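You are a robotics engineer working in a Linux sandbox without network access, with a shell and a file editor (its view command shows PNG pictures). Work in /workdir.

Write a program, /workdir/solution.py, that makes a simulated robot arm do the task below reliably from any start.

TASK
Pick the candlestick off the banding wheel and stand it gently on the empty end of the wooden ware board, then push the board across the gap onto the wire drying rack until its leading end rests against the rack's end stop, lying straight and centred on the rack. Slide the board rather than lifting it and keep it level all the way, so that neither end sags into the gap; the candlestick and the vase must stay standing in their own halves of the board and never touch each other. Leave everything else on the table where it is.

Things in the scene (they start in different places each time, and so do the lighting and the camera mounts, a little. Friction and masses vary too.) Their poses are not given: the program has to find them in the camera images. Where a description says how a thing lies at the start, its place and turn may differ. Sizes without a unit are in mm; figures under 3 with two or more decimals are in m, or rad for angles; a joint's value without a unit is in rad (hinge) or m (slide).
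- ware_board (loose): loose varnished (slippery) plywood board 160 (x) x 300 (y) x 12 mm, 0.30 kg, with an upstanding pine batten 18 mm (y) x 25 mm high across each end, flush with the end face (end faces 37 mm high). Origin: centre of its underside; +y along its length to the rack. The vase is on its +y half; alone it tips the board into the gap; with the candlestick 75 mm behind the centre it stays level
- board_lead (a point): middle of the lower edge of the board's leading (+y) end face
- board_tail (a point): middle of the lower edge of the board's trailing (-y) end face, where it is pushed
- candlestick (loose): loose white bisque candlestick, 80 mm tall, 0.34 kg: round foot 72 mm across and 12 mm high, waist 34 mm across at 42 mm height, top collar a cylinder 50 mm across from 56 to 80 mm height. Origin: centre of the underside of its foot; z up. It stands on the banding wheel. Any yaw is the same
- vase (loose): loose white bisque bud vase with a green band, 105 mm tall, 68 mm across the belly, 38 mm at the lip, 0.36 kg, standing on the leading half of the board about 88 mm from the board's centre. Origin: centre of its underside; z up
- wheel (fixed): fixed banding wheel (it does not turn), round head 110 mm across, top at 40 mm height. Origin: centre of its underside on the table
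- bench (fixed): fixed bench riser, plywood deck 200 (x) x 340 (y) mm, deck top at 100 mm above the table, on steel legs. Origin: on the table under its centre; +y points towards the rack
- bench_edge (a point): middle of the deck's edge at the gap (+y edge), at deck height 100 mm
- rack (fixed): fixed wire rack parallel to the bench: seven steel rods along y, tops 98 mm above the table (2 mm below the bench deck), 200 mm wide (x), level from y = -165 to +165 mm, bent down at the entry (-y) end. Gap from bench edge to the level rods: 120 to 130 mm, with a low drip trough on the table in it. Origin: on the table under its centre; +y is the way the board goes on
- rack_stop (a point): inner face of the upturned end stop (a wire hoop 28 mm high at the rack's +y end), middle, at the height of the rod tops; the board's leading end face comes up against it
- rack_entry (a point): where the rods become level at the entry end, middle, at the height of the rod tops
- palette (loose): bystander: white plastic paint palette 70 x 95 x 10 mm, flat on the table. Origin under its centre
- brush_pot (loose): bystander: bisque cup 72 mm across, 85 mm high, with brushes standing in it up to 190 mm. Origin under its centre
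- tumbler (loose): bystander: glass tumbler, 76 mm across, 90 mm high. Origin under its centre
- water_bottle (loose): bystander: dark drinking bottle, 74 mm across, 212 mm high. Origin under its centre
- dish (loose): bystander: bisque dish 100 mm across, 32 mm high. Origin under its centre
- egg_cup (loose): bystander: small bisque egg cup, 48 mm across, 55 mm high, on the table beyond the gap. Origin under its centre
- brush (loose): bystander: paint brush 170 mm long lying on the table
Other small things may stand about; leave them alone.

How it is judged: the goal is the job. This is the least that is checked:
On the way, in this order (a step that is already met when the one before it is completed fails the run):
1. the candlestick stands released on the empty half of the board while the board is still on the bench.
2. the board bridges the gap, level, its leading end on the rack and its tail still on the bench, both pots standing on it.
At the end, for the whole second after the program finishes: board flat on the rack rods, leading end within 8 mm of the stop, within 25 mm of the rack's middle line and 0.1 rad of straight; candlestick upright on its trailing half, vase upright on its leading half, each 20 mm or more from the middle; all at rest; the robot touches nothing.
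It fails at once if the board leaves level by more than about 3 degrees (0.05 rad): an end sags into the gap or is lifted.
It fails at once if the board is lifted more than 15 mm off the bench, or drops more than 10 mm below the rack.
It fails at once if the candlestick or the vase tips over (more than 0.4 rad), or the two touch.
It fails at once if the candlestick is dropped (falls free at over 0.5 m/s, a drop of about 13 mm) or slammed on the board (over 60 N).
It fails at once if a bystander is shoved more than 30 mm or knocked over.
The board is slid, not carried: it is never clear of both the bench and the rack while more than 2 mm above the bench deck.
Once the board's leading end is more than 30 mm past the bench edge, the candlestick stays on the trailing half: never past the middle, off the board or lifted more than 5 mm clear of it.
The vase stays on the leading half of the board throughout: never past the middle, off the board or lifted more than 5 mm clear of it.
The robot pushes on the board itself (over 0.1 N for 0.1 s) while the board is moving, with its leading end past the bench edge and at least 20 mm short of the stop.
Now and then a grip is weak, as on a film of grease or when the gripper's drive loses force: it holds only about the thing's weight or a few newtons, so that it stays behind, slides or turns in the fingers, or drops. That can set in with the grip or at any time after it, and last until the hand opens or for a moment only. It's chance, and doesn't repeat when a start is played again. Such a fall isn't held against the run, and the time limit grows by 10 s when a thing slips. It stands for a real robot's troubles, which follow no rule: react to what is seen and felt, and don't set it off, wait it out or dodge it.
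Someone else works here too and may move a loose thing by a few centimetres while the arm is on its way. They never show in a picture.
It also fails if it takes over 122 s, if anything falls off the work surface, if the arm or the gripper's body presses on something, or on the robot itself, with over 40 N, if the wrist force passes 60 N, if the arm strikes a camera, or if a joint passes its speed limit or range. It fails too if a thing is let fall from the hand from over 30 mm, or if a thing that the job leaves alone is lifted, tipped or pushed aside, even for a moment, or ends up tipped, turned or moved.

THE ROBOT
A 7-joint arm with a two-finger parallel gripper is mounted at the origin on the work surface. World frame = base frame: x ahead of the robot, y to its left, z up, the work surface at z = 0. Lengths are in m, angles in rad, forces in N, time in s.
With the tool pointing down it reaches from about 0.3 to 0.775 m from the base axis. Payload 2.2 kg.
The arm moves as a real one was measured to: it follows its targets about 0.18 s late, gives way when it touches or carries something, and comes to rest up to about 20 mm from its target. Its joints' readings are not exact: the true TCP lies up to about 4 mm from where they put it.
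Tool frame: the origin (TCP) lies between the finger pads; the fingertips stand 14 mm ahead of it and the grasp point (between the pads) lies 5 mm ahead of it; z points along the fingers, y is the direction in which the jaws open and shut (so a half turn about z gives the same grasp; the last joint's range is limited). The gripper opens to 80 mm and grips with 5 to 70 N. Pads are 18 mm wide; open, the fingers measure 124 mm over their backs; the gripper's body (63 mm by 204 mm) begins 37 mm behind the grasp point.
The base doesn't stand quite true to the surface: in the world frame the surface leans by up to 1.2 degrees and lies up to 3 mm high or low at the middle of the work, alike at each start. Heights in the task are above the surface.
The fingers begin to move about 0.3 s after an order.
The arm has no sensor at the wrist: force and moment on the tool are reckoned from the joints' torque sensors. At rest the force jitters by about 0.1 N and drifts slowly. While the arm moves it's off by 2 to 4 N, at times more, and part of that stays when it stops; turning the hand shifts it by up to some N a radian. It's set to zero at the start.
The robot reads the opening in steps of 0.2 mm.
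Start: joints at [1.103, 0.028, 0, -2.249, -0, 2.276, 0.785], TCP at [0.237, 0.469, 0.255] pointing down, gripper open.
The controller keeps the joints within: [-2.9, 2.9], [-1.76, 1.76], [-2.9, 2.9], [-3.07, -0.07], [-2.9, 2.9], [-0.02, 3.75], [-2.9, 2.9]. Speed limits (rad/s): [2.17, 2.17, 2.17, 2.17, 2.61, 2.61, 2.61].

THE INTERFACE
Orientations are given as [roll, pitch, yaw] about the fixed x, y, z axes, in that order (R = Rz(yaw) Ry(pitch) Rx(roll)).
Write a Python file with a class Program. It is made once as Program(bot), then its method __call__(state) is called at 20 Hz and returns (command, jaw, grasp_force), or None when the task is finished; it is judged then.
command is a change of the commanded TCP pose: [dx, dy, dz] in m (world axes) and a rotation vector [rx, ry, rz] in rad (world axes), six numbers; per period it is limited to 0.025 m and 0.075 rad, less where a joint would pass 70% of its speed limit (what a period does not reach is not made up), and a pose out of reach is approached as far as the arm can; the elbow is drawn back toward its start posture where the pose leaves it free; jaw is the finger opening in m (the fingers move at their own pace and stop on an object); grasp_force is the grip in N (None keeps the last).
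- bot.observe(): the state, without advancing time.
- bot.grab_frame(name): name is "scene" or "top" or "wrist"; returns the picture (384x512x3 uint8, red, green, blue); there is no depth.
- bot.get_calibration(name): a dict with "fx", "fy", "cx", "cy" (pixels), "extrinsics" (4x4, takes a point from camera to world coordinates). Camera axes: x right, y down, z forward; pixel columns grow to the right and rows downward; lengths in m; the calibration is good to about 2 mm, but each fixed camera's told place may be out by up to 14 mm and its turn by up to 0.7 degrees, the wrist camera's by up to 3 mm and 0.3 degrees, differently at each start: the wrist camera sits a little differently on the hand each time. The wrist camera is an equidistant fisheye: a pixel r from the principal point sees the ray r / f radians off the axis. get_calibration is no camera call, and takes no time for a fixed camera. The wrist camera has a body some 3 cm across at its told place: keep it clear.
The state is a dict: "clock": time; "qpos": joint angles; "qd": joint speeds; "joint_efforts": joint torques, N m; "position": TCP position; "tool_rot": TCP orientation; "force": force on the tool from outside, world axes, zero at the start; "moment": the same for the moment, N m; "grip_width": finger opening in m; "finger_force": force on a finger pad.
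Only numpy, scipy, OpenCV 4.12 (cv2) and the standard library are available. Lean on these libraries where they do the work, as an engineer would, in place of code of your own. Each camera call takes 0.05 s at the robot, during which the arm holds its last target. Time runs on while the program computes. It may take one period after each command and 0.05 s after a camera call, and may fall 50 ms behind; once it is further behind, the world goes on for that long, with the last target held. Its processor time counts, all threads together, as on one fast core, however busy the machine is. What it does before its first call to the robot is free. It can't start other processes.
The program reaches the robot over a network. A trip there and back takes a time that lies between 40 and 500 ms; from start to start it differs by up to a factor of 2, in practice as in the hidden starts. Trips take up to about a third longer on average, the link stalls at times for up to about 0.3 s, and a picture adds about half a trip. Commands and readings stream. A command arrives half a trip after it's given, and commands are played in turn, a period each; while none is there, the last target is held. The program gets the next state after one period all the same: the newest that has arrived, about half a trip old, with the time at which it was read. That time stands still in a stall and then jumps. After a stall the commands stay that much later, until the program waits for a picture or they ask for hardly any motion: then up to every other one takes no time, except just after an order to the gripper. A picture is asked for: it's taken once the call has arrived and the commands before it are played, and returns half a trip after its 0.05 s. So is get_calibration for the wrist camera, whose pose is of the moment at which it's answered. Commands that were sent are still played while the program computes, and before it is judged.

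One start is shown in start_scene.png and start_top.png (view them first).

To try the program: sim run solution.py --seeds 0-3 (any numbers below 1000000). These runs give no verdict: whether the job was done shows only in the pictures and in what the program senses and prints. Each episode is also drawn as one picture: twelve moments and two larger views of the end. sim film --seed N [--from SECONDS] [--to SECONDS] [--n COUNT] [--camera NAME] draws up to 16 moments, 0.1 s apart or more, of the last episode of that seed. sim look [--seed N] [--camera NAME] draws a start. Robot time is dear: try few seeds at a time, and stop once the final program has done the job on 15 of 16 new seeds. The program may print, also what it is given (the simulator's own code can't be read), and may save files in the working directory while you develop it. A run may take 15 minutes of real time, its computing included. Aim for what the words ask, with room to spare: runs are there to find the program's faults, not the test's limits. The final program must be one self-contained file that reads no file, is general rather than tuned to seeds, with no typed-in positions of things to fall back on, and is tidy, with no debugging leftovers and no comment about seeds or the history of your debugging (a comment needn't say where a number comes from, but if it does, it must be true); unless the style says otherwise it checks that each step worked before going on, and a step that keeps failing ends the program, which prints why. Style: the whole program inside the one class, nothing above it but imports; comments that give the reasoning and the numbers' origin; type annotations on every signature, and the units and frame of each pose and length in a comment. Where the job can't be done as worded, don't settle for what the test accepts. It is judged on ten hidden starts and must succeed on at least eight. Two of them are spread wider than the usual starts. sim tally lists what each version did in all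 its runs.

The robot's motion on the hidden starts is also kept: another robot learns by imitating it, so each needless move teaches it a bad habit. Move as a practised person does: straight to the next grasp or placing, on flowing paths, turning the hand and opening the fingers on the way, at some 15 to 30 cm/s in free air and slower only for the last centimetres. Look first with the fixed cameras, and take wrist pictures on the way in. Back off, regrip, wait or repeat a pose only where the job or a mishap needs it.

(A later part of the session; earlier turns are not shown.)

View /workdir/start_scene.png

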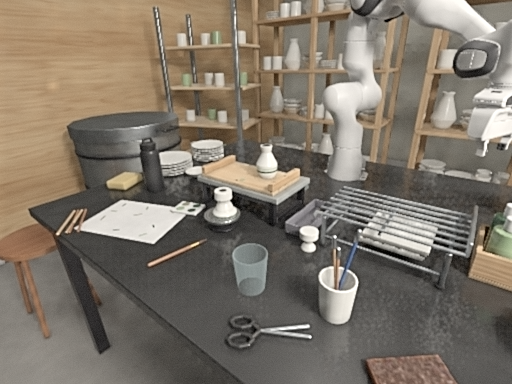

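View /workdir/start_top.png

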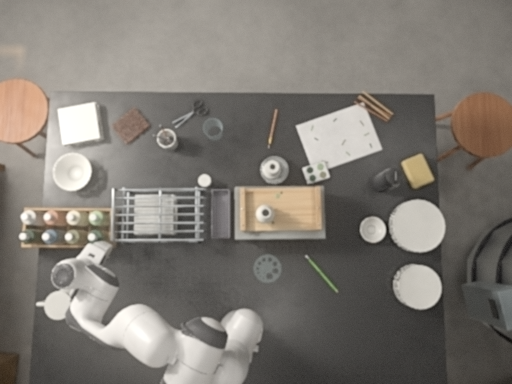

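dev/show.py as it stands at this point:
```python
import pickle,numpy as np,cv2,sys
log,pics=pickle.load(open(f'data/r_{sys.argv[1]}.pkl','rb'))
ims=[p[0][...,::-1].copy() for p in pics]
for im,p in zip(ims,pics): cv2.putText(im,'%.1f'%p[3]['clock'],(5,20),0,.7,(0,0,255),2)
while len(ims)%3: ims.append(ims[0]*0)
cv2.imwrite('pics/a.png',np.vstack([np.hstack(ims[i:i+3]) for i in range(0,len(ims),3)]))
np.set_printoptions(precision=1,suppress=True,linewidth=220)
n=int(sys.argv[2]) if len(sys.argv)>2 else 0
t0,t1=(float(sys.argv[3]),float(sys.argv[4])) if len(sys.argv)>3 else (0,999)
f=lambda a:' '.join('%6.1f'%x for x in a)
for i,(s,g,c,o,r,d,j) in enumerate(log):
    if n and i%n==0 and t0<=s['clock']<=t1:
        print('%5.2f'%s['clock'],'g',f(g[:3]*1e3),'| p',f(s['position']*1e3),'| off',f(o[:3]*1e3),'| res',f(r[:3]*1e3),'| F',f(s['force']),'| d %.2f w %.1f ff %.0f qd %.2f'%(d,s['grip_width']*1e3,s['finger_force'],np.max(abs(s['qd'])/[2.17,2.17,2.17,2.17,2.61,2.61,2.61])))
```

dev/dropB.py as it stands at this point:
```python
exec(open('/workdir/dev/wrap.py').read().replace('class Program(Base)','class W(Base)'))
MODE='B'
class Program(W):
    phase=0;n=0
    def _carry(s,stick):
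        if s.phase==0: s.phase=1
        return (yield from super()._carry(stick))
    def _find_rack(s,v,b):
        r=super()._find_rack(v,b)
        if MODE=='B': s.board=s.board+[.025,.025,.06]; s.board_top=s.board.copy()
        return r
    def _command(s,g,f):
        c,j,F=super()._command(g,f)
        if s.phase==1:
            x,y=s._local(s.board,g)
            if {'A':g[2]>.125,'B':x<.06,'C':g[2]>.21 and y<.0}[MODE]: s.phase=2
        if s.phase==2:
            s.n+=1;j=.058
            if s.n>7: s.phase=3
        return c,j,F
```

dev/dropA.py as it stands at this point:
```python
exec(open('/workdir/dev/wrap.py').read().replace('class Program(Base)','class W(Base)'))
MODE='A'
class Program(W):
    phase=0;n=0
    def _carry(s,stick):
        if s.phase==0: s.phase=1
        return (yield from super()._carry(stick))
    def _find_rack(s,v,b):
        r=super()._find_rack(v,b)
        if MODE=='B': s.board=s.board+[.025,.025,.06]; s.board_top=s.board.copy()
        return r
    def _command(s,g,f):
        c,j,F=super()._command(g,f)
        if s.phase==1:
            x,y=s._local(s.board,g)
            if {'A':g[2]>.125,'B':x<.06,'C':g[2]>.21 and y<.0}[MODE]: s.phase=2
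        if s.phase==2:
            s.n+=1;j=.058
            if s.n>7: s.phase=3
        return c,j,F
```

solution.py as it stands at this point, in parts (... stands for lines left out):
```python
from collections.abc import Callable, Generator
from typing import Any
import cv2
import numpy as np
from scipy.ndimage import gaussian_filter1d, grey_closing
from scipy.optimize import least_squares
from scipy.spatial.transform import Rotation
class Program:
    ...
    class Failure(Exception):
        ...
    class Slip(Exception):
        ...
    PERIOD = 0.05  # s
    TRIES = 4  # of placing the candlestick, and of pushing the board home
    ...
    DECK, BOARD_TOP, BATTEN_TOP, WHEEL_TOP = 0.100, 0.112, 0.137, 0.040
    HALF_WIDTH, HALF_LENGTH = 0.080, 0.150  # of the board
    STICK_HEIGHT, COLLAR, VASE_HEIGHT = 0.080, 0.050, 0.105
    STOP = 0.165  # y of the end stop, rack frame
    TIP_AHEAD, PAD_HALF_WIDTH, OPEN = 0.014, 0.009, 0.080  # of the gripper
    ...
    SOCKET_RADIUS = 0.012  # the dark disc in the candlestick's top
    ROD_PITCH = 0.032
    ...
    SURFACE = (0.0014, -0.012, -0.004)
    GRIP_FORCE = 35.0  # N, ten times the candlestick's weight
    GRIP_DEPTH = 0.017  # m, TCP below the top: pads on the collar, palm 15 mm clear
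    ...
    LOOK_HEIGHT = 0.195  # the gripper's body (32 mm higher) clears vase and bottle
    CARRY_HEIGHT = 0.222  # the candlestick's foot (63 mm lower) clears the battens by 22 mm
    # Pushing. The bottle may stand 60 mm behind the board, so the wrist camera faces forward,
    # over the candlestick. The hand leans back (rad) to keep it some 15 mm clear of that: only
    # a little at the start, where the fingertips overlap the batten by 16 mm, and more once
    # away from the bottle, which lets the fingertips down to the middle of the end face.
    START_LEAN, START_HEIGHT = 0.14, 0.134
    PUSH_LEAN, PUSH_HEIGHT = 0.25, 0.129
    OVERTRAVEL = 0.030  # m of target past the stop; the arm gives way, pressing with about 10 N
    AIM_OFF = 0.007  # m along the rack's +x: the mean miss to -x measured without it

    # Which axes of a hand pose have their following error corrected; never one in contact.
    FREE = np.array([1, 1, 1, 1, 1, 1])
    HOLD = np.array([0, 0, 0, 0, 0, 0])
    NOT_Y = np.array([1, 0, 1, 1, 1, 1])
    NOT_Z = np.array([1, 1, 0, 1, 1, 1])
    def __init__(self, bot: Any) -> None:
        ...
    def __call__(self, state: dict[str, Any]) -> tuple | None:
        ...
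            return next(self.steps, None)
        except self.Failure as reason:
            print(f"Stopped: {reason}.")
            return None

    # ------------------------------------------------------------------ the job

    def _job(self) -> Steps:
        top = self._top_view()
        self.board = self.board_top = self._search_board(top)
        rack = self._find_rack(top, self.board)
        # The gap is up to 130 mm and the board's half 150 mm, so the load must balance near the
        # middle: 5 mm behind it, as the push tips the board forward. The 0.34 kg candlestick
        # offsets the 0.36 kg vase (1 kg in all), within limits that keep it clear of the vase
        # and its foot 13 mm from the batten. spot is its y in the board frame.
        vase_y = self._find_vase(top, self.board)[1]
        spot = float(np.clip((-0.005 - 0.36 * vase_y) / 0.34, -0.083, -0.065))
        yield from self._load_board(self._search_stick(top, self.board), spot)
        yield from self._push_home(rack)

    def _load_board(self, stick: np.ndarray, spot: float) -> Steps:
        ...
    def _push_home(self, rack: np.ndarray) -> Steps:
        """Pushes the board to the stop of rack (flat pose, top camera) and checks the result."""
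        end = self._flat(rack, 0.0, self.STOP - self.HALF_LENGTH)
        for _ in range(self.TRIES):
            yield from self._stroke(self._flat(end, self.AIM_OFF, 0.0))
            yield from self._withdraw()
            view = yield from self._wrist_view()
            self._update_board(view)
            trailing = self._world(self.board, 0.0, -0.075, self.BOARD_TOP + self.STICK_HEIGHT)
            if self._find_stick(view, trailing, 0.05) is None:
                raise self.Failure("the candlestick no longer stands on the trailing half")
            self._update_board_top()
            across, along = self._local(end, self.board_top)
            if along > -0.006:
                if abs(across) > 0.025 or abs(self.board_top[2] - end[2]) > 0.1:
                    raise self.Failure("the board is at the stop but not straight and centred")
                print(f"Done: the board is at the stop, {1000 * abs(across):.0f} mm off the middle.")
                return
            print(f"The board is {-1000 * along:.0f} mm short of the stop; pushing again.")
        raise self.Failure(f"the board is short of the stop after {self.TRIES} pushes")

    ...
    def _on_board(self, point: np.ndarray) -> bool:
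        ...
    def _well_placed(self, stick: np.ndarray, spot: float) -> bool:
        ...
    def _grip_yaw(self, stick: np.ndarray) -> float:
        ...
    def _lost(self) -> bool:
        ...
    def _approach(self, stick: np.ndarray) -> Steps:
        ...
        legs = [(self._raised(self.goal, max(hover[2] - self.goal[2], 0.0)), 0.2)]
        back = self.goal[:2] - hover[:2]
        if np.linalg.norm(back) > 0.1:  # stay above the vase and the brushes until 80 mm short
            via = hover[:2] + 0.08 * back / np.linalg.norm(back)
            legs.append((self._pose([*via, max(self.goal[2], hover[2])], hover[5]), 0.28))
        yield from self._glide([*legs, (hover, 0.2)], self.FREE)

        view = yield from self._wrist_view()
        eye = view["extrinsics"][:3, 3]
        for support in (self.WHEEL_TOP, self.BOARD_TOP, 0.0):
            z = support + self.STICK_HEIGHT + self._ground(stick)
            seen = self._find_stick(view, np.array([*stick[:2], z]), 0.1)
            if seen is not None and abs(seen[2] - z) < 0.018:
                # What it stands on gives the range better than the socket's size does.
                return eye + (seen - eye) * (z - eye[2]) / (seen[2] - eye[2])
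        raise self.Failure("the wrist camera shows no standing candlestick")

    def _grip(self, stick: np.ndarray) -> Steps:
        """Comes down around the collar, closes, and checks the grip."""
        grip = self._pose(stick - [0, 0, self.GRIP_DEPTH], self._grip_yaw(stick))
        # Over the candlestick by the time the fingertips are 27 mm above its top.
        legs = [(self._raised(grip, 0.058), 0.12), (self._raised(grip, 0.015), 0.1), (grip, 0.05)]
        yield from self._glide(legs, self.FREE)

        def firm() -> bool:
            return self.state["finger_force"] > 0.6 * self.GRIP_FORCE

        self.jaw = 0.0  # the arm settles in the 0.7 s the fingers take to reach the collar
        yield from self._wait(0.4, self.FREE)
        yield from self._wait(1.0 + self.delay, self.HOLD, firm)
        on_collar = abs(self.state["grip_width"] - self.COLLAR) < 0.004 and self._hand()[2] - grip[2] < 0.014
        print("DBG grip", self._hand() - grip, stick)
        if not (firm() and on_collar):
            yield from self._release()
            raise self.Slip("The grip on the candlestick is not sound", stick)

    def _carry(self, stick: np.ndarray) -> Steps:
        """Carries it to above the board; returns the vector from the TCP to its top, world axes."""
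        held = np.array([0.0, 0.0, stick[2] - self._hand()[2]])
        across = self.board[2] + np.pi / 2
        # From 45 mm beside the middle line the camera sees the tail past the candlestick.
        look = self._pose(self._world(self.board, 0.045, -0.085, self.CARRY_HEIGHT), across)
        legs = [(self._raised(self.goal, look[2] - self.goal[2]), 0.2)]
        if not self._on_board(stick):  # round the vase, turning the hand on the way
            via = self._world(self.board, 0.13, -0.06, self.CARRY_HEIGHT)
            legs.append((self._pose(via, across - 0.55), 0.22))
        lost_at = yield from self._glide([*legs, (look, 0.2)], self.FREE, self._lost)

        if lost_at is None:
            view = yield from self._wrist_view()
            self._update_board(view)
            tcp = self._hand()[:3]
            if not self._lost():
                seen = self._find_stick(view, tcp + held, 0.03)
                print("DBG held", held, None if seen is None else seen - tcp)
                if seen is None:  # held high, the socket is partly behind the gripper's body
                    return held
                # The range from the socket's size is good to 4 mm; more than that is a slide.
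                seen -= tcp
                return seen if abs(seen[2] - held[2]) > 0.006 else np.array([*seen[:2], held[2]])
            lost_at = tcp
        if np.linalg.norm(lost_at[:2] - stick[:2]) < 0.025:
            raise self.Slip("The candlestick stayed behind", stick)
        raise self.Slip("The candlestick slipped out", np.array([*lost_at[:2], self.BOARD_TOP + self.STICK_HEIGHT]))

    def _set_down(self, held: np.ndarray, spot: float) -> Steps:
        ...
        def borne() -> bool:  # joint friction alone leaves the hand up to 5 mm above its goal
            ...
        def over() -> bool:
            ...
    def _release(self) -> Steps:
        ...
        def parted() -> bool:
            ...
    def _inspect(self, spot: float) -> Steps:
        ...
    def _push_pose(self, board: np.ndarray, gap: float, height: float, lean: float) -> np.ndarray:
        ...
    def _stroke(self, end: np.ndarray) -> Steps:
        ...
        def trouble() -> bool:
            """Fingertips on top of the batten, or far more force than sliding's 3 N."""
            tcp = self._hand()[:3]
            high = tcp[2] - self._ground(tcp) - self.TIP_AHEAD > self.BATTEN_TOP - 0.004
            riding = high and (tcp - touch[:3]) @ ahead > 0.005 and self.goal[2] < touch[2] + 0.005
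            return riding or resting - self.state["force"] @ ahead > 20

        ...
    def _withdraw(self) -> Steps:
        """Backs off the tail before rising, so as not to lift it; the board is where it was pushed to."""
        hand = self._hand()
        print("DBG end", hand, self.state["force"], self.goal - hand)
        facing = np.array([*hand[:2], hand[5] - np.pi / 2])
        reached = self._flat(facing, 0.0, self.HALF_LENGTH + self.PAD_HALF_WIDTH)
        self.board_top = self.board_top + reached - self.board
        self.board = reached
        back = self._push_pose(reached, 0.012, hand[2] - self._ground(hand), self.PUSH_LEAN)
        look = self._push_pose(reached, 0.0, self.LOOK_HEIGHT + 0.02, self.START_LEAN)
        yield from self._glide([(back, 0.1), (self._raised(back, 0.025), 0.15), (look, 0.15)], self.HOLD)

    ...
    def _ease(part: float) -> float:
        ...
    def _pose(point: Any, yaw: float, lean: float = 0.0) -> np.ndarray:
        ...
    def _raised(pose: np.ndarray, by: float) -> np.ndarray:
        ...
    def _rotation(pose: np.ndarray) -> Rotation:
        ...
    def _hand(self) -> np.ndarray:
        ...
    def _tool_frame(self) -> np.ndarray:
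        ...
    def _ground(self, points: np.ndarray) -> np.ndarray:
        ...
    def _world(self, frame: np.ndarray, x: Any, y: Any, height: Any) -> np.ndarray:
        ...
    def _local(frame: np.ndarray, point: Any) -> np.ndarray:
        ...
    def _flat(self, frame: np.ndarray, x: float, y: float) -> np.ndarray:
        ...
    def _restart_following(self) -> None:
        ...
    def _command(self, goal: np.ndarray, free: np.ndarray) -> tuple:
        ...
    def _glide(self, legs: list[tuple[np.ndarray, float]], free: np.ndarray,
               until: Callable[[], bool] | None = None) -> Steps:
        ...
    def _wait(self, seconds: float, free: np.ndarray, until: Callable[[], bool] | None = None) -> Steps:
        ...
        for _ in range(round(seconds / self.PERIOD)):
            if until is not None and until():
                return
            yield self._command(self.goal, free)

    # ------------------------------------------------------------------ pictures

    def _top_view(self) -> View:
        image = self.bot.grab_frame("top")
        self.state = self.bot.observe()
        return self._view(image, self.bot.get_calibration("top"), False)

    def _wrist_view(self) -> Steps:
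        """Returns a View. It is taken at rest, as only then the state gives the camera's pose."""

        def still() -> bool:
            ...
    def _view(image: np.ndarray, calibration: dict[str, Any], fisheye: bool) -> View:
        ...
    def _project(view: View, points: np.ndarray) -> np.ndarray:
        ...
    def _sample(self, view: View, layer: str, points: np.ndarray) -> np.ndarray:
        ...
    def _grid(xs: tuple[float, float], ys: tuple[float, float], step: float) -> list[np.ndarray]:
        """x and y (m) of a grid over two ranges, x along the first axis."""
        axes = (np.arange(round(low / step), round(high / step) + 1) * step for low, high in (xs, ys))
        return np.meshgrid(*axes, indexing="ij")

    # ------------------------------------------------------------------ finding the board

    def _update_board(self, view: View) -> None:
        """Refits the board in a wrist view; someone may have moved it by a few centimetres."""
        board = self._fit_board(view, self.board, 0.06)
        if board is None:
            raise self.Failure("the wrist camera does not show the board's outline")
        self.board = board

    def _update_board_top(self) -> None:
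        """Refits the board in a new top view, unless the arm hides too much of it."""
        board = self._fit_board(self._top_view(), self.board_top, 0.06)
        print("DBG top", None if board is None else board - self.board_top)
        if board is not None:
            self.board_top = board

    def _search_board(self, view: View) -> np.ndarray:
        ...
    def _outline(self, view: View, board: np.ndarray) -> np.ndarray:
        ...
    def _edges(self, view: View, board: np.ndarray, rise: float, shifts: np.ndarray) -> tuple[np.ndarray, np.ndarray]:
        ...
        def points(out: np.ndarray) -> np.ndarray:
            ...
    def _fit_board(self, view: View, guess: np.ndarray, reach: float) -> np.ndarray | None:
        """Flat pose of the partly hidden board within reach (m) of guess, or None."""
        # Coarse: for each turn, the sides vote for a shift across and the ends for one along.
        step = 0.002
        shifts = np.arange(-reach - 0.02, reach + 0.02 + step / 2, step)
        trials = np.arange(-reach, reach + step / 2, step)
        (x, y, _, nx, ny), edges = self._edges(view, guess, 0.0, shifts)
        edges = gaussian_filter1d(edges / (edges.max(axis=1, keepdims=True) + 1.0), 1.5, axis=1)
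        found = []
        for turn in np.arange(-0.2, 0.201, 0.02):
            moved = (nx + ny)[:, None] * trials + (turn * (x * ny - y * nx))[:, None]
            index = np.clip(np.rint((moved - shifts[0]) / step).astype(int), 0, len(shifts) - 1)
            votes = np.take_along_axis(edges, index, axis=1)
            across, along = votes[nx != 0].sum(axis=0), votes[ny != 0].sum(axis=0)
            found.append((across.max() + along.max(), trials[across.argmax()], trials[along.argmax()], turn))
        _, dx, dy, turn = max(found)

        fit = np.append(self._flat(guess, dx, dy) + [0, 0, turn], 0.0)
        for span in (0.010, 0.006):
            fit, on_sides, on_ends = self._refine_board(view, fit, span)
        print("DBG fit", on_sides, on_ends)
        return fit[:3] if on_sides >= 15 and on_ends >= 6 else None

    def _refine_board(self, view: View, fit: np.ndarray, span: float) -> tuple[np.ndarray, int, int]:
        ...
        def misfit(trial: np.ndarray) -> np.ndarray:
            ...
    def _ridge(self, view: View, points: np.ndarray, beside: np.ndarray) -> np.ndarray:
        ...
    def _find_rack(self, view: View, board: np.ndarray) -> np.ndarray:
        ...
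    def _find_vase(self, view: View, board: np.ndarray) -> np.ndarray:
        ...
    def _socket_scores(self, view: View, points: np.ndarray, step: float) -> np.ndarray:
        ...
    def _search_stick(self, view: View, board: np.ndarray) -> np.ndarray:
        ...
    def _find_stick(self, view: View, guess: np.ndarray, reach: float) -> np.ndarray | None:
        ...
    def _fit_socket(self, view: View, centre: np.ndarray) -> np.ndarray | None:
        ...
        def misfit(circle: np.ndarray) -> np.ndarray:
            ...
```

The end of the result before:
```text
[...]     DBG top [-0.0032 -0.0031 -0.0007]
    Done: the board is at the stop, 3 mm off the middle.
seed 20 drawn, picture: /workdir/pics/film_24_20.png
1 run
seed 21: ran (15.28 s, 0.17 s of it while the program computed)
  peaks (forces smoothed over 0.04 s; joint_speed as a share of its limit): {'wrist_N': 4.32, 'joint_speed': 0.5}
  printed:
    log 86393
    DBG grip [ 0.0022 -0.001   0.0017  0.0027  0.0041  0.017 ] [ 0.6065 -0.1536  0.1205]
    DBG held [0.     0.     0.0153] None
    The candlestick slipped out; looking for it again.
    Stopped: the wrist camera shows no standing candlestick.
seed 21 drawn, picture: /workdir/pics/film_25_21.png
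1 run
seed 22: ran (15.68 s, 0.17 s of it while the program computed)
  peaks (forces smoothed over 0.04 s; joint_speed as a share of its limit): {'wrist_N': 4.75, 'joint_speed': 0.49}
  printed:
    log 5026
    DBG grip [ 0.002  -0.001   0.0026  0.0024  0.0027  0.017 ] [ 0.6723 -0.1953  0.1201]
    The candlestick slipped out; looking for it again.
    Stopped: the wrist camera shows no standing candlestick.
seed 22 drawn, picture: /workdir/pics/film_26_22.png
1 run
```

```bash
cd /workdir; python3 dev/show.py 102761 2 22 27 | cut -c1-170; python3 dev/show.py 86393 3 10 16 | cut -c1-170; cp pics/a.png pics/b.png; python3 dev/show.py 5026; python3 -c "
import cv2,numpy as np;cv2.imwrite('pics/a.png',np.vstack([cv2.imread('pics/b.png'),cv2.imread('pics/a.png')]))"
```

View /workdir/pics/a.png

View /workdir/pics/film_26_22.png

```text
22.07 g  474.4 -319.9  171.9 | p  472.9 -317.2  194.7 | off   -1.0    0.1    0.0 | res   -1.5    2.6   22.8 | F   -3.4   -0.9   -0.7 | d 0.70 w 49.0 ff 35 qd 0.05
22.17 g  474.4 -319.9  171.8 | p  471.5 -316.2  191.0 | off   -1.4    0.8    0.0 | res   -2.9    3.7   19.2 | F   -3.5   -1.1    0.2 | d 0.70 w 49.0 ff 35 qd 0.04
22.21 g  474.4 -319.9  171.8 | p  471.2 -315.9  189.7 | off   -1.6    1.1    0.0 | res   -3.2    4.0   17.9 | F   -3.7   -0.4   -0.3 | d 0.70 w 49.0 ff 35 qd 0.03
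22.31 g  474.4 -319.9  171.8 | p  470.9 -315.6  186.6 | off   -1.6    1.1    0.0 | res   -3.5    4.2   14.8 | F   -4.2    0.1   -1.2 | d 0.70 w 49.0 ff 35 qd 0.03
22.49 g  474.4 -319.9  171.8 | p  471.0 -315.9  182.4 | off   -1.6    1.1    0.0 | res   -3.4    4.0   10.6 | F   -4.6    0.3    3.2 | d 0.70 w 49.0 ff 35 qd 0.01
22.59 g  474.4 -319.9  171.8 | p  471.1 -316.2  182.5 | off   -1.6    1.1    0.0 | res   -3.4    3.6   10.7 | F   -4.5    0.9    3.2 | d 0.70 w 49.0 ff 35 qd 0.00
22.69 g  474.4 -319.9  171.8 | p  471.1 -316.3  182.5 | off   -1.6    1.1    0.0 | res   -3.3    3.6   10.7 | F   -4.3    0.9    2.9 | d 0.70 w 49.0 ff 35 qd 0.00
22.79 g  474.4 -319.9  171.8 | p  471.0 -316.5  182.5 | off   -1.6    1.1    0.0 | res   -3.4    3.0   10.8 | F   -4.1    0.8    2.7 | d 0.70 w 49.0 ff 35 qd 0.01
23.52 g  474.4 -319.9  171.8 | p  471.1 -317.0  182.6 | off   -1.6    1.1    0.0 | res   -3.4    2.9   10.9 | F   -2.9    0.3    0.7 | d 0.70 w 50.6 ff 0 qd 0.01
23.58 g  471.3 -317.7  182.9 | p  471.3 -317.3  182.7 | off    0.0   -0.0    0.0 | res   -0.0    0.4   -0.2 | F   -3.5    0.1    1.4 | d 0.70 w 55.2 ff 0 qd 0.01
23.58 g  471.4 -320.4  184.0 | p  471.3 -317.3  182.7 | off    0.0   -0.0    0.0 | res   -0.1    3.1   -1.3 | F   -3.5    0.1    1.4 | d 0.70 w 55.2 ff 0 qd 0.01
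23.79 g  471.7 -327.4  186.8 | p  471.1 -318.2  182.9 | off   -0.0   -0.2    0.0 | res   -0.6    9.2   -4.0 | F   -3.3    0.6    0.6 | d 0.70 w 75.6 ff 0 qd 0.00
23.87 g  472.2 -338.5  191.4 | p  471.1 -318.3  182.9 | off   -0.1   -0.3    0.1 | res   -1.1   20.2   -8.5 | F   -3.3    0.5    0.7 | d 0.70 w 79.0 ff 0 qd 0.00
24.02 g  472.7 -351.8  196.9 | p  471.1 -318.3  182.9 | off   -0.1   -0.5    0.1 | res   -1.7   33.6  -14.0 | F   -3.2    0.5    0.6 | d 0.70 w 79.9 ff 0 qd 0.00
24.15 g  473.2 -364.4  202.0 | p  471.1 -318.3  182.9 | off   -0.1   -0.6    0.1 | res   -2.2   46.1  -19.1 | F   -3.2    0.5    0.6 | d 0.70 w 79.9 ff 0 qd 0.00
24.25 g  473.6 -373.5  205.7 | p  471.0 -318.3  182.9 | off   -0.1   -0.6    0.1 | res   -2.6   55.3  -22.9 | F   -3.1    0.5    0.5 | d 0.70 w 79.9 ff 0 qd 0.00
24.36 g  473.8 -378.2  207.7 | p  471.0 -318.4  182.9 | off   -0.2   -0.6    0.0 | res   -2.9   59.8  -24.8 | F   -3.1    0.5    0.5 | d 0.70 w 79.9 ff 0 qd 0.01
24.46 g  473.9 -379.5  208.2 | p  470.6 -318.9  182.9 | off   -0.3   -0.3   -0.2 | res   -3.3   60.6  -25.3 | F   -3.4    1.1    0.2 | d 0.70 w 79.9 ff 0 qd 0.04
24.56 g  473.9 -379.6  208.2 | p  470.4 -321.4  183.9 | off   -0.4   -0.2   -0.3 | res   -3.5   58.2  -24.4 | F   -4.2    1.9   -0.3 | d 0.70 w 79.9 ff 0 qd 0.09
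24.61 g  473.9 -379.6  208.2 | p  470.3 -323.9  185.2 | off   -0.4   -0.2   -0.3 | res   -3.6   55.8  -23.1 | F   -3.7    2.7   -0.5 | d 0.70 w 79.9 ff 0 qd 0.11
24.68 g  473.9 -379.6  208.2 | p  470.0 -329.5  188.3 | off   -0.4   -0.2   -0.3 | res   -3.9   50.1  -20.0 | F   -3.2    2.1   -0.9 | d 0.70 w 79.9 ff 0 qd 0.16
24.82 g  472.0 -380.3  205.7 | p  469.0 -346.7  197.0 | off    0.0    0.0    0.0 | res   -0.0    0.0    0.0 | F   -4.0    1.4    1.1 | d 0.70 w 79.9 ff 0 qd 0.23
25.70 g  472.2 -381.1  204.9 | p  472.1 -380.3  205.8 | off    0.0    0.0    0.0 | res   -0.1    0.8    0.9 | F   -3.1    0.4    0.7 | d 0.70 w 79.9 ff 0 qd 0.00
25.78 g  472.7 -384.0  202.0 | p  472.1 -380.3  205.8 | off    0.0    0.0    0.0 | res   -0.6    3.7    3.8 | F   -3.1    0.4    0.7 | d 0.70 w 79.9 ff 0 qd 0.00
25.88 g  473.7 -389.4  196.5 | p  472.1 -380.3  205.8 | off    0.0    0.0    0.0 | res   -1.7    9.1    9.3 | F   -3.1    0.4    0.7 | d 0.70 w 79.9 ff 0 qd 0.00
26.06 g  475.0 -395.9  188.7 | p  472.1 -380.3  205.8 | off    0.0    0.0    0.1 | res   -2.9   15.6   17.1 | F   -3.1    0.3    0.7 | d 0.70 w 79.9 ff 0 qd 0.00
26.12 g  475.9 -400.9  179.7 | p  472.1 -380.3  205.8 | off    0.0    0.0    0.1 | res   -3.8   20.6   26.1 | F   -3.2    0.3    0.7 | d 0.70 w 79.9 ff 0 qd 0.00
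26.22 g  476.3 -403.3  170.2 | p  472.1 -380.3  205.8 | off    0.0    0.0    0.1 | res   -4.3   23.0   35.6 | F   -3.1    0.2    0.8 | d 0.70 w 79.9 ff 0 qd 0.00
26.34 g  476.5 -403.9  161.0 | p  472.1 -380.4  205.7 | off    0.0    0.0    0.1 | res   -4.3   23.5   44.7 | F   -3.0    0.3    0.8 | d 0.70 w 79.9 ff 0 qd 0.01
26.46 g  476.5 -403.9  153.1 | p  472.8 -381.0  204.7 | off    0.1    0.0    0.3 | res   -3.7   23.0   51.6 | F   -3.0    0.4    1.4 | d 0.70 w 79.9 ff 0 qd 0.03
26.56 g  476.5 -403.9  146.7 | p  473.8 -383.2  201.7 | off    0.2    0.0    0.4 | res   -2.7   20.6   55.0 | F   -2.8    0.8    1.9 | d 0.70 w 79.9 ff 0 qd 0.08
26.57 g  476.5 -403.5  142.1 | p  473.8 -383.5  201.3 | off    0.3    0.0    0.4 | res   -2.6   19.9   59.3 | F   -2.8    0.7    2.4 | d 0.70 w 79.9 ff 0 qd 0.08
26.63 g  476.4 -402.9  139.9 | p  474.4 -386.6  197.7 | off    0.3    0.0    0.4 | res   -2.0   16.3   57.8 | F   -2.8    0.5    2.8 | d 0.70 w 79.9 ff 0 qd 0.10
26.86 g  476.4 -402.7  139.5 | p  474.4 -397.6  177.4 | off    0.3    0.0    0.4 | res   -2.0    5.1   37.8 | F   -1.8   -1.2    3.5 | d 0.70 w 79.9 ff 0 qd 0.12
26.96 g  476.4 -402.7  139.5 | p  473.9 -399.4  167.1 | off    0.3    0.0    0.4 | res   -2.6    3.3   27.6 | F   -3.5   -1.4    3.7 | d 0.70 w 79.9 ff 0 qd 0.10
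10.18 g  506.7 -306.5  224.5 | p  578.0 -252.8  218.6 | off    1.9   -1.8   -1.9 | res   71.3   53.7   -6.0 | F    1.8    1.4   -2.3 | d 0.69 w 49.0 ff 35 qd 0.49
10.36 g  497.0 -308.6  224.7 | p  573.5 -273.1  217.8 | off    1.5   -1.7   -2.5 | res   76.5   35.5   -6.9 | F    2.9    1.4   -4.1 | d 0.69 w 49.0 ff 35 qd 0.27
10.49 g  495.7 -308.9  224.7 | p  569.8 -281.6  217.2 | off    1.6   -1.6   -3.3 | res   74.1   27.2   -7.5 | F    2.7    0.2   -3.5 | d 0.70 w 49.0 ff 35 qd 0.41
10.65 g  495.7 -308.9  224.7 | p  560.8 -294.3  216.3 | off    1.6   -1.6   -3.3 | res   65.1   14.5   -8.4 | F    4.5    1.7   -1.9 | d 0.70 w 49.0 ff 35 qd 0.47
10.82 g  495.7 -308.9  224.7 | p  538.2 -306.1  215.2 | off    1.6   -1.6   -3.3 | res   42.5    2.8   -9.4 | F    1.4    1.4   -1.3 | d 0.70 w 49.0 ff 35 qd 0.46
11.68 g  500.3 -308.9  228.0 | p  500.6 -308.8  228.0 | off    0.0    0.0    0.0 | res    0.4    0.1   -0.0 | F    1.6    1.9    0.8 | d 0.70 w 39.0 ff 0 qd 0.00
11.87 g  500.2 -308.9  228.6 | p  500.6 -308.8  227.9 | off   -0.0    0.0   -0.0 | res    0.5    0.1   -0.7 | F    1.7    1.9    0.9 | d 0.70 w 20.7 ff 0 qd 0.00
11.97 g  499.9 -308.9  236.5 | p  500.6 -308.8  227.9 | off   -0.0    0.0   -0.1 | res    0.7    0.1   -8.6 | F    1.7    1.8    0.9 | d 0.70 w 9.8 ff 0 qd 0.00
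12.18 g  494.6 -309.0  253.0 | p  500.6 -308.8  227.9 | off   -0.0    0.0   -0.1 | res    6.1    0.2  -25.1 | F    1.7    1.8    0.8 | d 0.70 w 0.5 ff 0 qd 0.00
12.32 g  476.1 -309.5  263.9 | p  500.5 -308.7  227.7 | off   -0.1    0.0   -0.1 | res   24.4    0.7  -36.2 | F    1.7    1.9    0.9 | d 0.70 w 0.5 ff 0 qd 0.00
12.41 g  449.0 -310.1  265.6 | p  500.5 -308.7  227.7 | off   -0.0    0.1   -0.2 | res   51.5    1.4  -37.9 | F    1.7    2.0    0.7 | d 0.70 w 0.5 ff 0 qd 0.00
12.58 g  429.1 -310.6  265.6 | p  500.9 -309.0  230.3 | off    0.1    0.1   -0.1 | res   71.8    1.6  -35.3 | F    2.0    1.8    0.2 | d 0.70 w 4.5 ff 0 qd 0.03
12.77 g  422.6 -310.7  265.6 | p  500.1 -309.5  244.6 | off    0.4   -0.1    0.1 | res   77.5    1.2  -20.9 | F    1.8    2.4    0.3 | d 0.69 w 22.0 ff 0 qd 0.11
12.88 g  422.2 -310.8  265.6 | p  493.1 -310.6  255.8 | off    0.4   -0.3    0.2 | res   70.9    0.2   -9.8 | F    0.8    1.3    1.0 | d 0.68 w 32.7 ff 0 qd 0.16
13.05 g  422.2 -310.8  265.6 | p  466.1 -313.8  265.2 | off    0.4   -0.3    0.2 | res   43.9   -3.0   -0.4 | F    1.7    1.6    0.9 | d 0.68 w 50.2 ff 0 qd 0.22
13.22 g  421.6 -310.3  265.8 | p  436.1 -314.6  266.7 | off    0.0    0.0    0.0 | res    0.0    0.0    0.0 | F    1.3    0.1   -0.0 | d 0.68 w 67.9 ff 0 qd 0.16
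```

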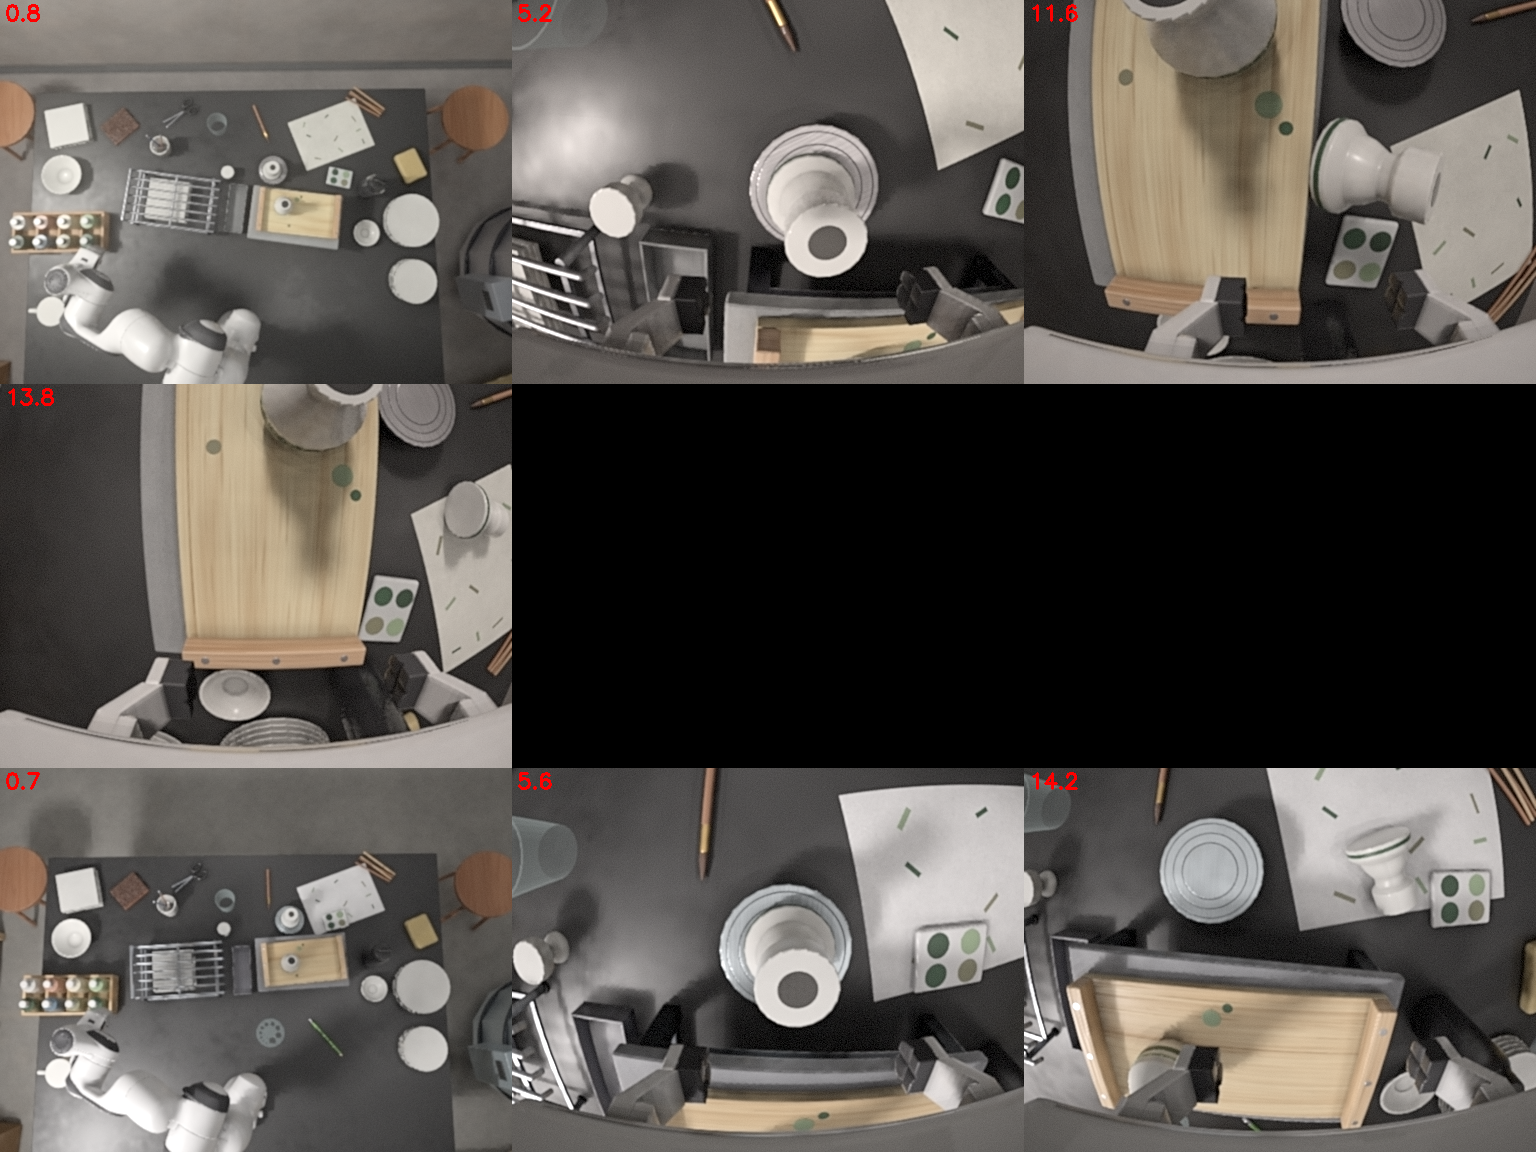

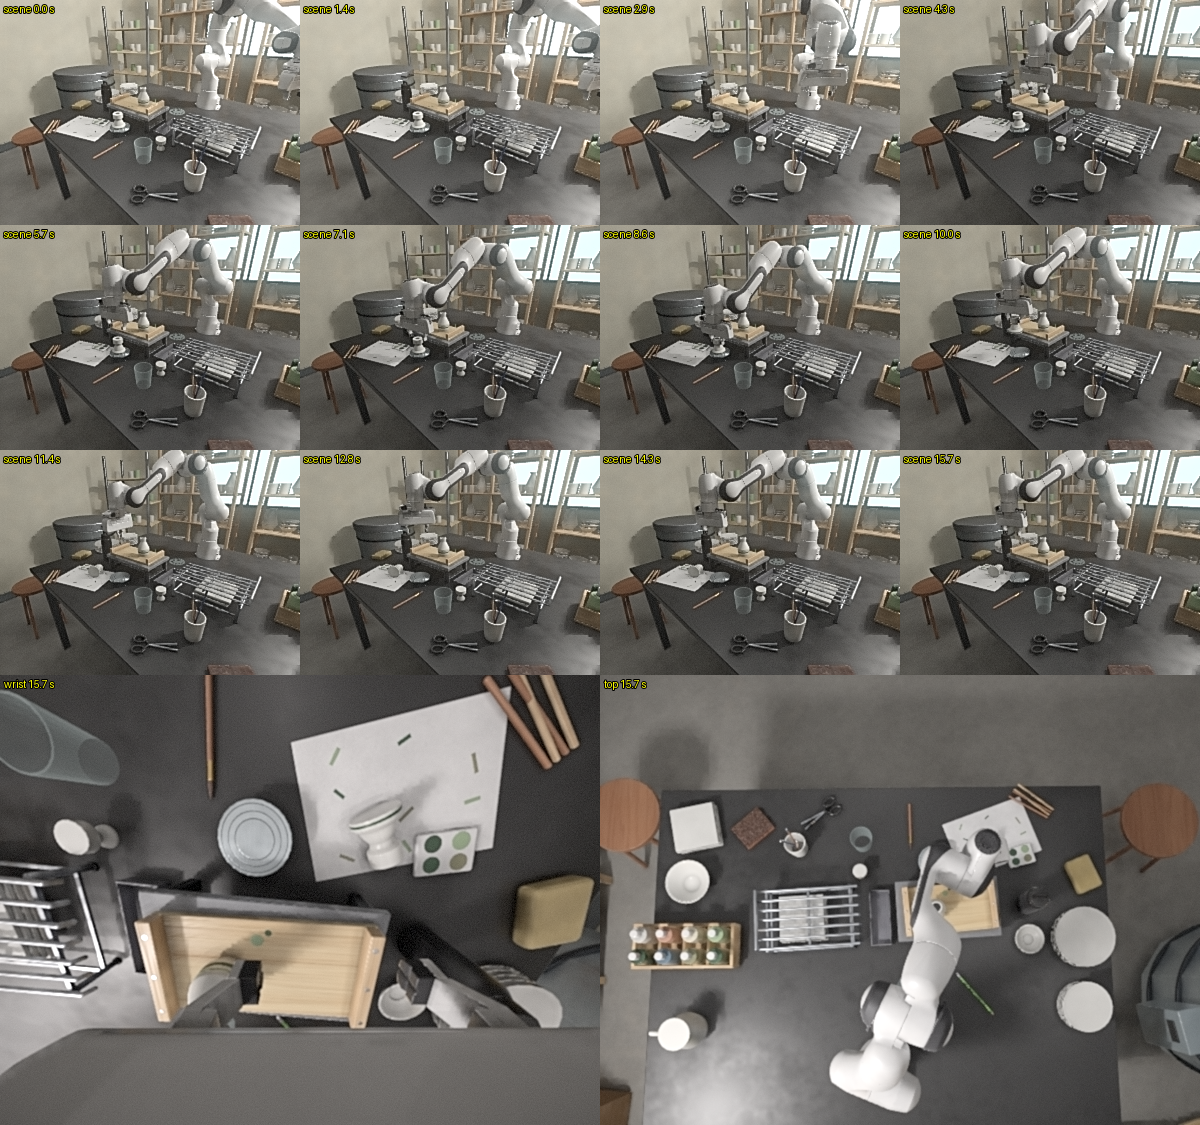

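```bash
cd /workdir; python3 - <<'E'
s=open('solution.py').read()
def rep(a,b):
    global s
    assert s.count(a)==1,(a,s.count(a)); s=s.replace(a,b)
rep('''            high = tcp[2] - self._ground(tcp) - self.TIP_AHEAD > self.BATTEN_TOP - 0.004
            riding = high and (tcp - touch[:3]) @ ahead > 0.005 and self.goal[2] < touch[2] + 0.005
''','''            tips = tcp[2] - self._ground(tcp) - self.TIP_AHEAD
            riding = abs(tips - self.BATTEN_TOP) < 0.005 and (tcp - touch[:3]) @ ahead > 0.01
''')
rep('''            view = yield from self._wrist_view()
            self._update_board(view)
            trailing''','''            view = yield from self._board_view()
            trailing''')
rep('''            view = yield from self._wrist_view()
            self._update_board(view)
            tcp''','''            view = yield from self._board_view()
            tcp''')
rep('''        view = yield from self._wrist_view()
        self._update_board(view)
''','''        view = yield from self._board_view()
''')
a=s.index('    def _update_board(self');b=s.index('    def _update_board_top')
s=s[:a]+'''    def _board_view(self) -> Steps:
        """Refits the board, which someone may have moved, in a wrist View and returns that."""
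        for attempt in range(3):
            if attempt:  # the fingers hide the tail: look from further aside, back and up
                aside = self._flat(self.board, 0.025, -0.015) - self.board
                yield from self._glide([(self.goal + [*aside[:2], 0.02, 0, 0, 0], 0.15)], self.FREE)
            view = yield from self._wrist_view()
            board = self._fit_board(view, self.board, 0.06)
            if board is not None:
                self.board = board
                return view
        raise self.Failure("the wrist camera does not show the board's outline")

'''+s[b:]
rep("        return fit[:3] if on_sides >= 15 and on_ends >= 6 else None","        # Ten points on an end are 30 mm of edge, more than a fingertip's outline can fake.\n        return fit[:3] if on_sides >= 15 and on_ends >= 10 else None")
a=s.index('        view = yield from self._wrist_view()\n        eye');b=s.index('    def _grip(self')
s=s[:a]+'''        for rise, reach in ((0.0, 0.1), (0.07, 0.17)):  # if need be, a wider look from higher up
            if rise:
                yield from self._glide([(self._raised(hover, rise), 0.2)], self.FREE)
            view = yield from self._wrist_view()
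            eye = view["extrinsics"][:3, 3]
            for support in (self.WHEEL_TOP, self.BOARD_TOP, 0.0):
                z = support + self.STICK_HEIGHT + self._ground(stick)
                seen = self._find_stick(view, np.array([*stick[:2], z]), reach)
                if seen is not None and abs(seen[2] - z) < 0.018:
                    # What it stands on gives the range better than the socket's size does.
                    return eye + (seen - eye) * (z - eye[2]) / (seen[2] - eye[2])
        raise self.Failure("the candlestick is not to be seen standing; it may have fallen over")

'''+s[b:]
rep('''        legs = [(self._raised(grip, 0.058), 0.12), (self._raised(grip, 0.015), 0.1), (grip, 0.05)]
''','''        legs = [(self._raised(grip, 0.058), 0.12), (self._raised(grip, 0.015), 0.1), (grip, 0.05)]
        if np.linalg.norm((grip - self.goal)[:2]) > 0.06:  # far off: stay above the vase on the way
            legs.insert(0, (self._raised(grip, self.goal[2] - grip[2]), 0.2))
''')
open('solution.py','w').write(s)
E
sed -i 's/+\[.025,.025,.06\]/+[-.03,.015,.06]/; s/x<.06/x<.05/' dev/dropB.py
sed "s/MODE='A'/MODE='D'/; s/'C':/'D':s.sd and g[2]<.208,'C':/; s/    phase=0;n=0/    phase=0;n=0;sd=False\n    def _set_down(s,h,p):\n        s.sd=True\n        return (yield from super()._set_down(h,p))/" dev/dropA.py > dev/dropD.py
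sed "s/MODE='B'/MODE='E'/; s/'C':/'E':x<.05,'C':/" dev/dropB.py > dev/dropE.py
sed -i "s/'B':x<.05/'B':False/" dev/dropB.py
sim run dev/dropB.py --seeds 21; sim run dev/dropE.py --seeds 23; sim run dev/dropD.py --seeds 24
```

```text
seed 21: ran (30.7 s, 0.16 s of it while the program computed)
  peaks (forces smoothed over 0.04 s; joint_speed as a share of its limit): {'wrist_N': 13.04, 'joint_speed': 0.53}
  printed:
    DBG fit 98 98
    log 86393
    DBG grip [ 0.0022 -0.001   0.0017  0.0027  0.0041  0.0168] [ 0.6064 -0.1536  0.1205]
    DBG fit 75 7
    DBG fit 65 18
    DBG held [0.     0.     0.0153] [-0.0018 -0.0028  0.015 ]
    DBG down [ 0.0022 -0.004   0.001   0.0011  0.0008  0.0113] 0.6990060013140394
    DBG fit 47 49
    DBG top [ 0.032  -0.0124 -0.0469]
    DBG fit 51 49
    DBG placed [ 0.0047 -0.0693] -0.06552941176470588 0.19308749430020372 [-0.017  -0.02   -0.0298]
    DBG end [ 0.4658  0.0812  0.1352 -0.0129 -0.2375  1.3893] [ -5.4127 -10.5139   4.8795] [ 0.0087  0.0274 -0.005   0.0129 -0.0125 -0.0023]
    DBG fit 48 49
    DBG fit 79 49
    DBG top [-0.0041  0.0017  0.0106]
    Done: the board is at the stop, 2 mm off the middle.
seed 21 drawn, picture: /workdir/pics/film_27_21.png
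1 run
seed 23: ran (35.62 s, 0.17 s of it while the program computed)
  peaks (forces smoothed over 0.04 s; joint_speed as a share of its limit): {'wrist_N': 9.63, 'joint_speed': 0.54}
  printed:
    DBG fit 98 98
    log 74204
    DBG grip [ 0.0023 -0.0014  0.0037  0.0032  0.004   0.0209] [ 0.6156 -0.1625  0.1207]
    DBG fit 58 39
    DBG held [0.     0.     0.0133] None
    The candlestick slipped out; looking for it again.
    DBG grip [-0.0042  0.0013  0.0058 -0.0021 -0.0002  0.0066] [ 0.4474 -0.3168  0.1959]
    DBG fit 57 21
    DBG held [0.     0.     0.0112] [0.0001 0.0038 0.0134]
    DBG down [-0.0014  0.0015  0.0009  0.0043  0.0022 -0.0034] 0.65771435438351
    DBG fit 51 49
    DBG top [0.001  0.0007 0.0047]
    DBG fit 50 49
    DBG placed [-0.0008 -0.0718] -0.07188235294117647 0.19485901418524337 [ 0.0008  0.0019 -0.0213]
    DBG end [ 0.4708  0.0773  0.1342 -0.0103 -0.2396  1.397 ] [-5.6529 -4.8479  5.3295] [ 0.0081  0.0217 -0.004   0.0103 -0.0104 -0.0014]
    DBG fit 48 49
    DBG fit 78 49
    DBG top [-0.0025 -0.0047  0.0108]
    Done: the board is at the stop, 0 mm off the middle.
seed 23 drawn, picture: /workdir/pics/film_28_23.png
1 run
seed 24: ran (27.72 s, 0.14 s of it while the program computed)
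  peaks (forces smoothed over 0.04 s; joint_speed as a share of its limit): {'wrist_N': 11.14, 'joint_speed': 0.49}
  printed:
    DBG fit 98 98
    log 75409
    DBG grip [-0.0007 -0.0004  0.0038  0.0021  0.0031  0.0169] [ 0.6844 -0.0815  0.1196]
    DBG fit 61 18
    DBG held [0.     0.     0.0132] [-0.0031 -0.0012  0.0108]
    DBG down [-0.0001 -0.0001  0.0103 -0.0102  0.0134  0.0039] 0.6457891813982516
    DBG fit 42 70
    DBG top [0.0015 0.001  0.014 ]
    DBG fit 51 49
    DBG placed [ 0.0007 -0.0643] -0.065 0.1892278142594288 [ 0.009  -0.0235 -0.0389]
    DBG end [ 0.4992  0.1544  0.1343 -0.0113 -0.2404  1.5375] [-4.2928 -9.3345  3.177 ] [ 0.0053  0.0243 -0.0047  0.0113 -0.0096 -0.0005]
    DBG fit 48 49
    DBG fit 74 40
    DBG top [-0.0087 -0.0038  0.0123]
    Done: the board is at the stop, 7 mm off the middle.
seed 24 drawn, picture: /workdir/pics/film_29_24.png
1 run
```

```bash
cd /workdir; cp solution.py dev/v2_dbg.py; python3 - <<'E'
import re
s=open('solution.py').read()
s=''.join(l for l in s.splitlines(True) if 'DBG' not in l and 'self.dbg' not in l)
def rep(a,b):
    global s
    assert s.count(a)==1,(a,s.count(a)); s=s.replace(a,b)
rep("# m along the rack's +x: the mean miss to -x measured without it","# m along the rack's +x; without it the board ends about that far to -x")
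rep("# The range from the socket's size is good to 4 mm; more than that is a slide.","# The socket's size gives its height to about 4 mm, so over 6 mm is a slide.")
rep("    def _top_view(self) -> View:\n",'    def _top_view(self) -> View:\n        """A new picture from the fixed camera above the table."""\n')
rep("    def _job(self) -> Steps:\n",'    def _job(self) -> Steps:\n        """Surveys the table, loads the board and pushes it home."""\n')
rep('"""Backs off the tail before rising, so as not to lift it; the board is where it was pushed to."""','"""Takes the board to lie at the fingertips; backs off before rising, so as not to lift it."""')
open('solution.py','w').write(s)
E
grep -n -i "dbg\|seed" solution.py; awk 'length>120' solution.py; python3 -m pyflakes solution.py 2>/dev/null; sim run solution.py --seeds 1000-1007
```

```text
seed 1000: ran (27.22 s, 0.17 s of it while the program computed)
  peaks (forces smoothed over 0.04 s; joint_speed as a share of its limit): {'wrist_N': 11.97, 'joint_speed': 0.49}
  printed:
    Done: the board is at the stop, 1 mm off the middle.
seed 1001: ran (28.27 s, 0.2 s of it while the program computed)
  peaks (forces smoothed over 0.04 s; joint_speed as a share of its limit): {'wrist_N': 10.49, 'joint_speed': 0.52}
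  printed:
    Done: the board is at the stop, 0 mm off the middle.
seed 1002: ran (26.17 s, 0.19 s of it while the program computed)
  peaks (forces smoothed over 0.04 s; joint_speed as a share of its limit): {'wrist_N': 9.81, 'joint_speed': 0.55}
  printed:
    Done: the board is at the stop, 5 mm off the middle.
seed 1003: ran (26.96 s, 0.19 s of it while the program computed)
  peaks (forces smoothed over 0.04 s; joint_speed as a share of its limit): {'wrist_N': 10.09, 'joint_speed': 0.53}
  printed:
    Done: the board is at the stop, 4 mm off the middle.
seed 1004: ran (28.61 s, 0.15 s of it while the program computed)
  peaks (forces smoothed over 0.04 s; joint_speed as a share of its limit): {'wrist_N': 9.56, 'joint_speed': 0.51}
  printed:
    Done: the board is at the stop, 1 mm off the middle.
seed 1005: ran (28.92 s, 0.13 s of it while the program computed)
  peaks (forces smoothed over 0.04 s; joint_speed as a share of its limit): {'wrist_N': 10.93, 'joint_speed': 0.49}
  printed:
    Done: the board is at the stop, 4 mm off the middle.
seed 1006: ran (27.04 s, 0.14 s of it while the program computed)
  peaks (forces smoothed over 0.04 s; joint_speed as a share of its limit): {'wrist_N': 12.85, 'joint_speed': 0.55}
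  printed:
    Done: the board is at the stop, 7 mm off the middle.
seed 1007: ran (28.3 s, 0.16 s of it while the program computed)
  peaks (forces smoothed over 0.04 s; joint_speed as a share of its limit): {'wrist_N': 10.37, 'joint_speed': 0.52}
  printed:
    Done: the board is at the stop, 8 mm off the middle.
seed 1000 drawn, picture: /workdir/pics/film_37_1000.png
seed 1001 drawn, picture: /workdir/pics/film_37_1001.png
seed 1002 drawn, picture: /workdir/pics/film_37_1002.png
seed 1003 drawn, picture: /workdir/pics/film_37_1003.png
seed 1004 drawn, picture: /workdir/pics/film_37_1004.png
seed 1005 drawn, picture: /workdir/pics/film_37_1005.png
seed 1006 drawn, picture: /workdir/pics/film_37_1006.png
seed 1007 drawn, picture: /workdir/pics/film_37_1007.png
8 run
```

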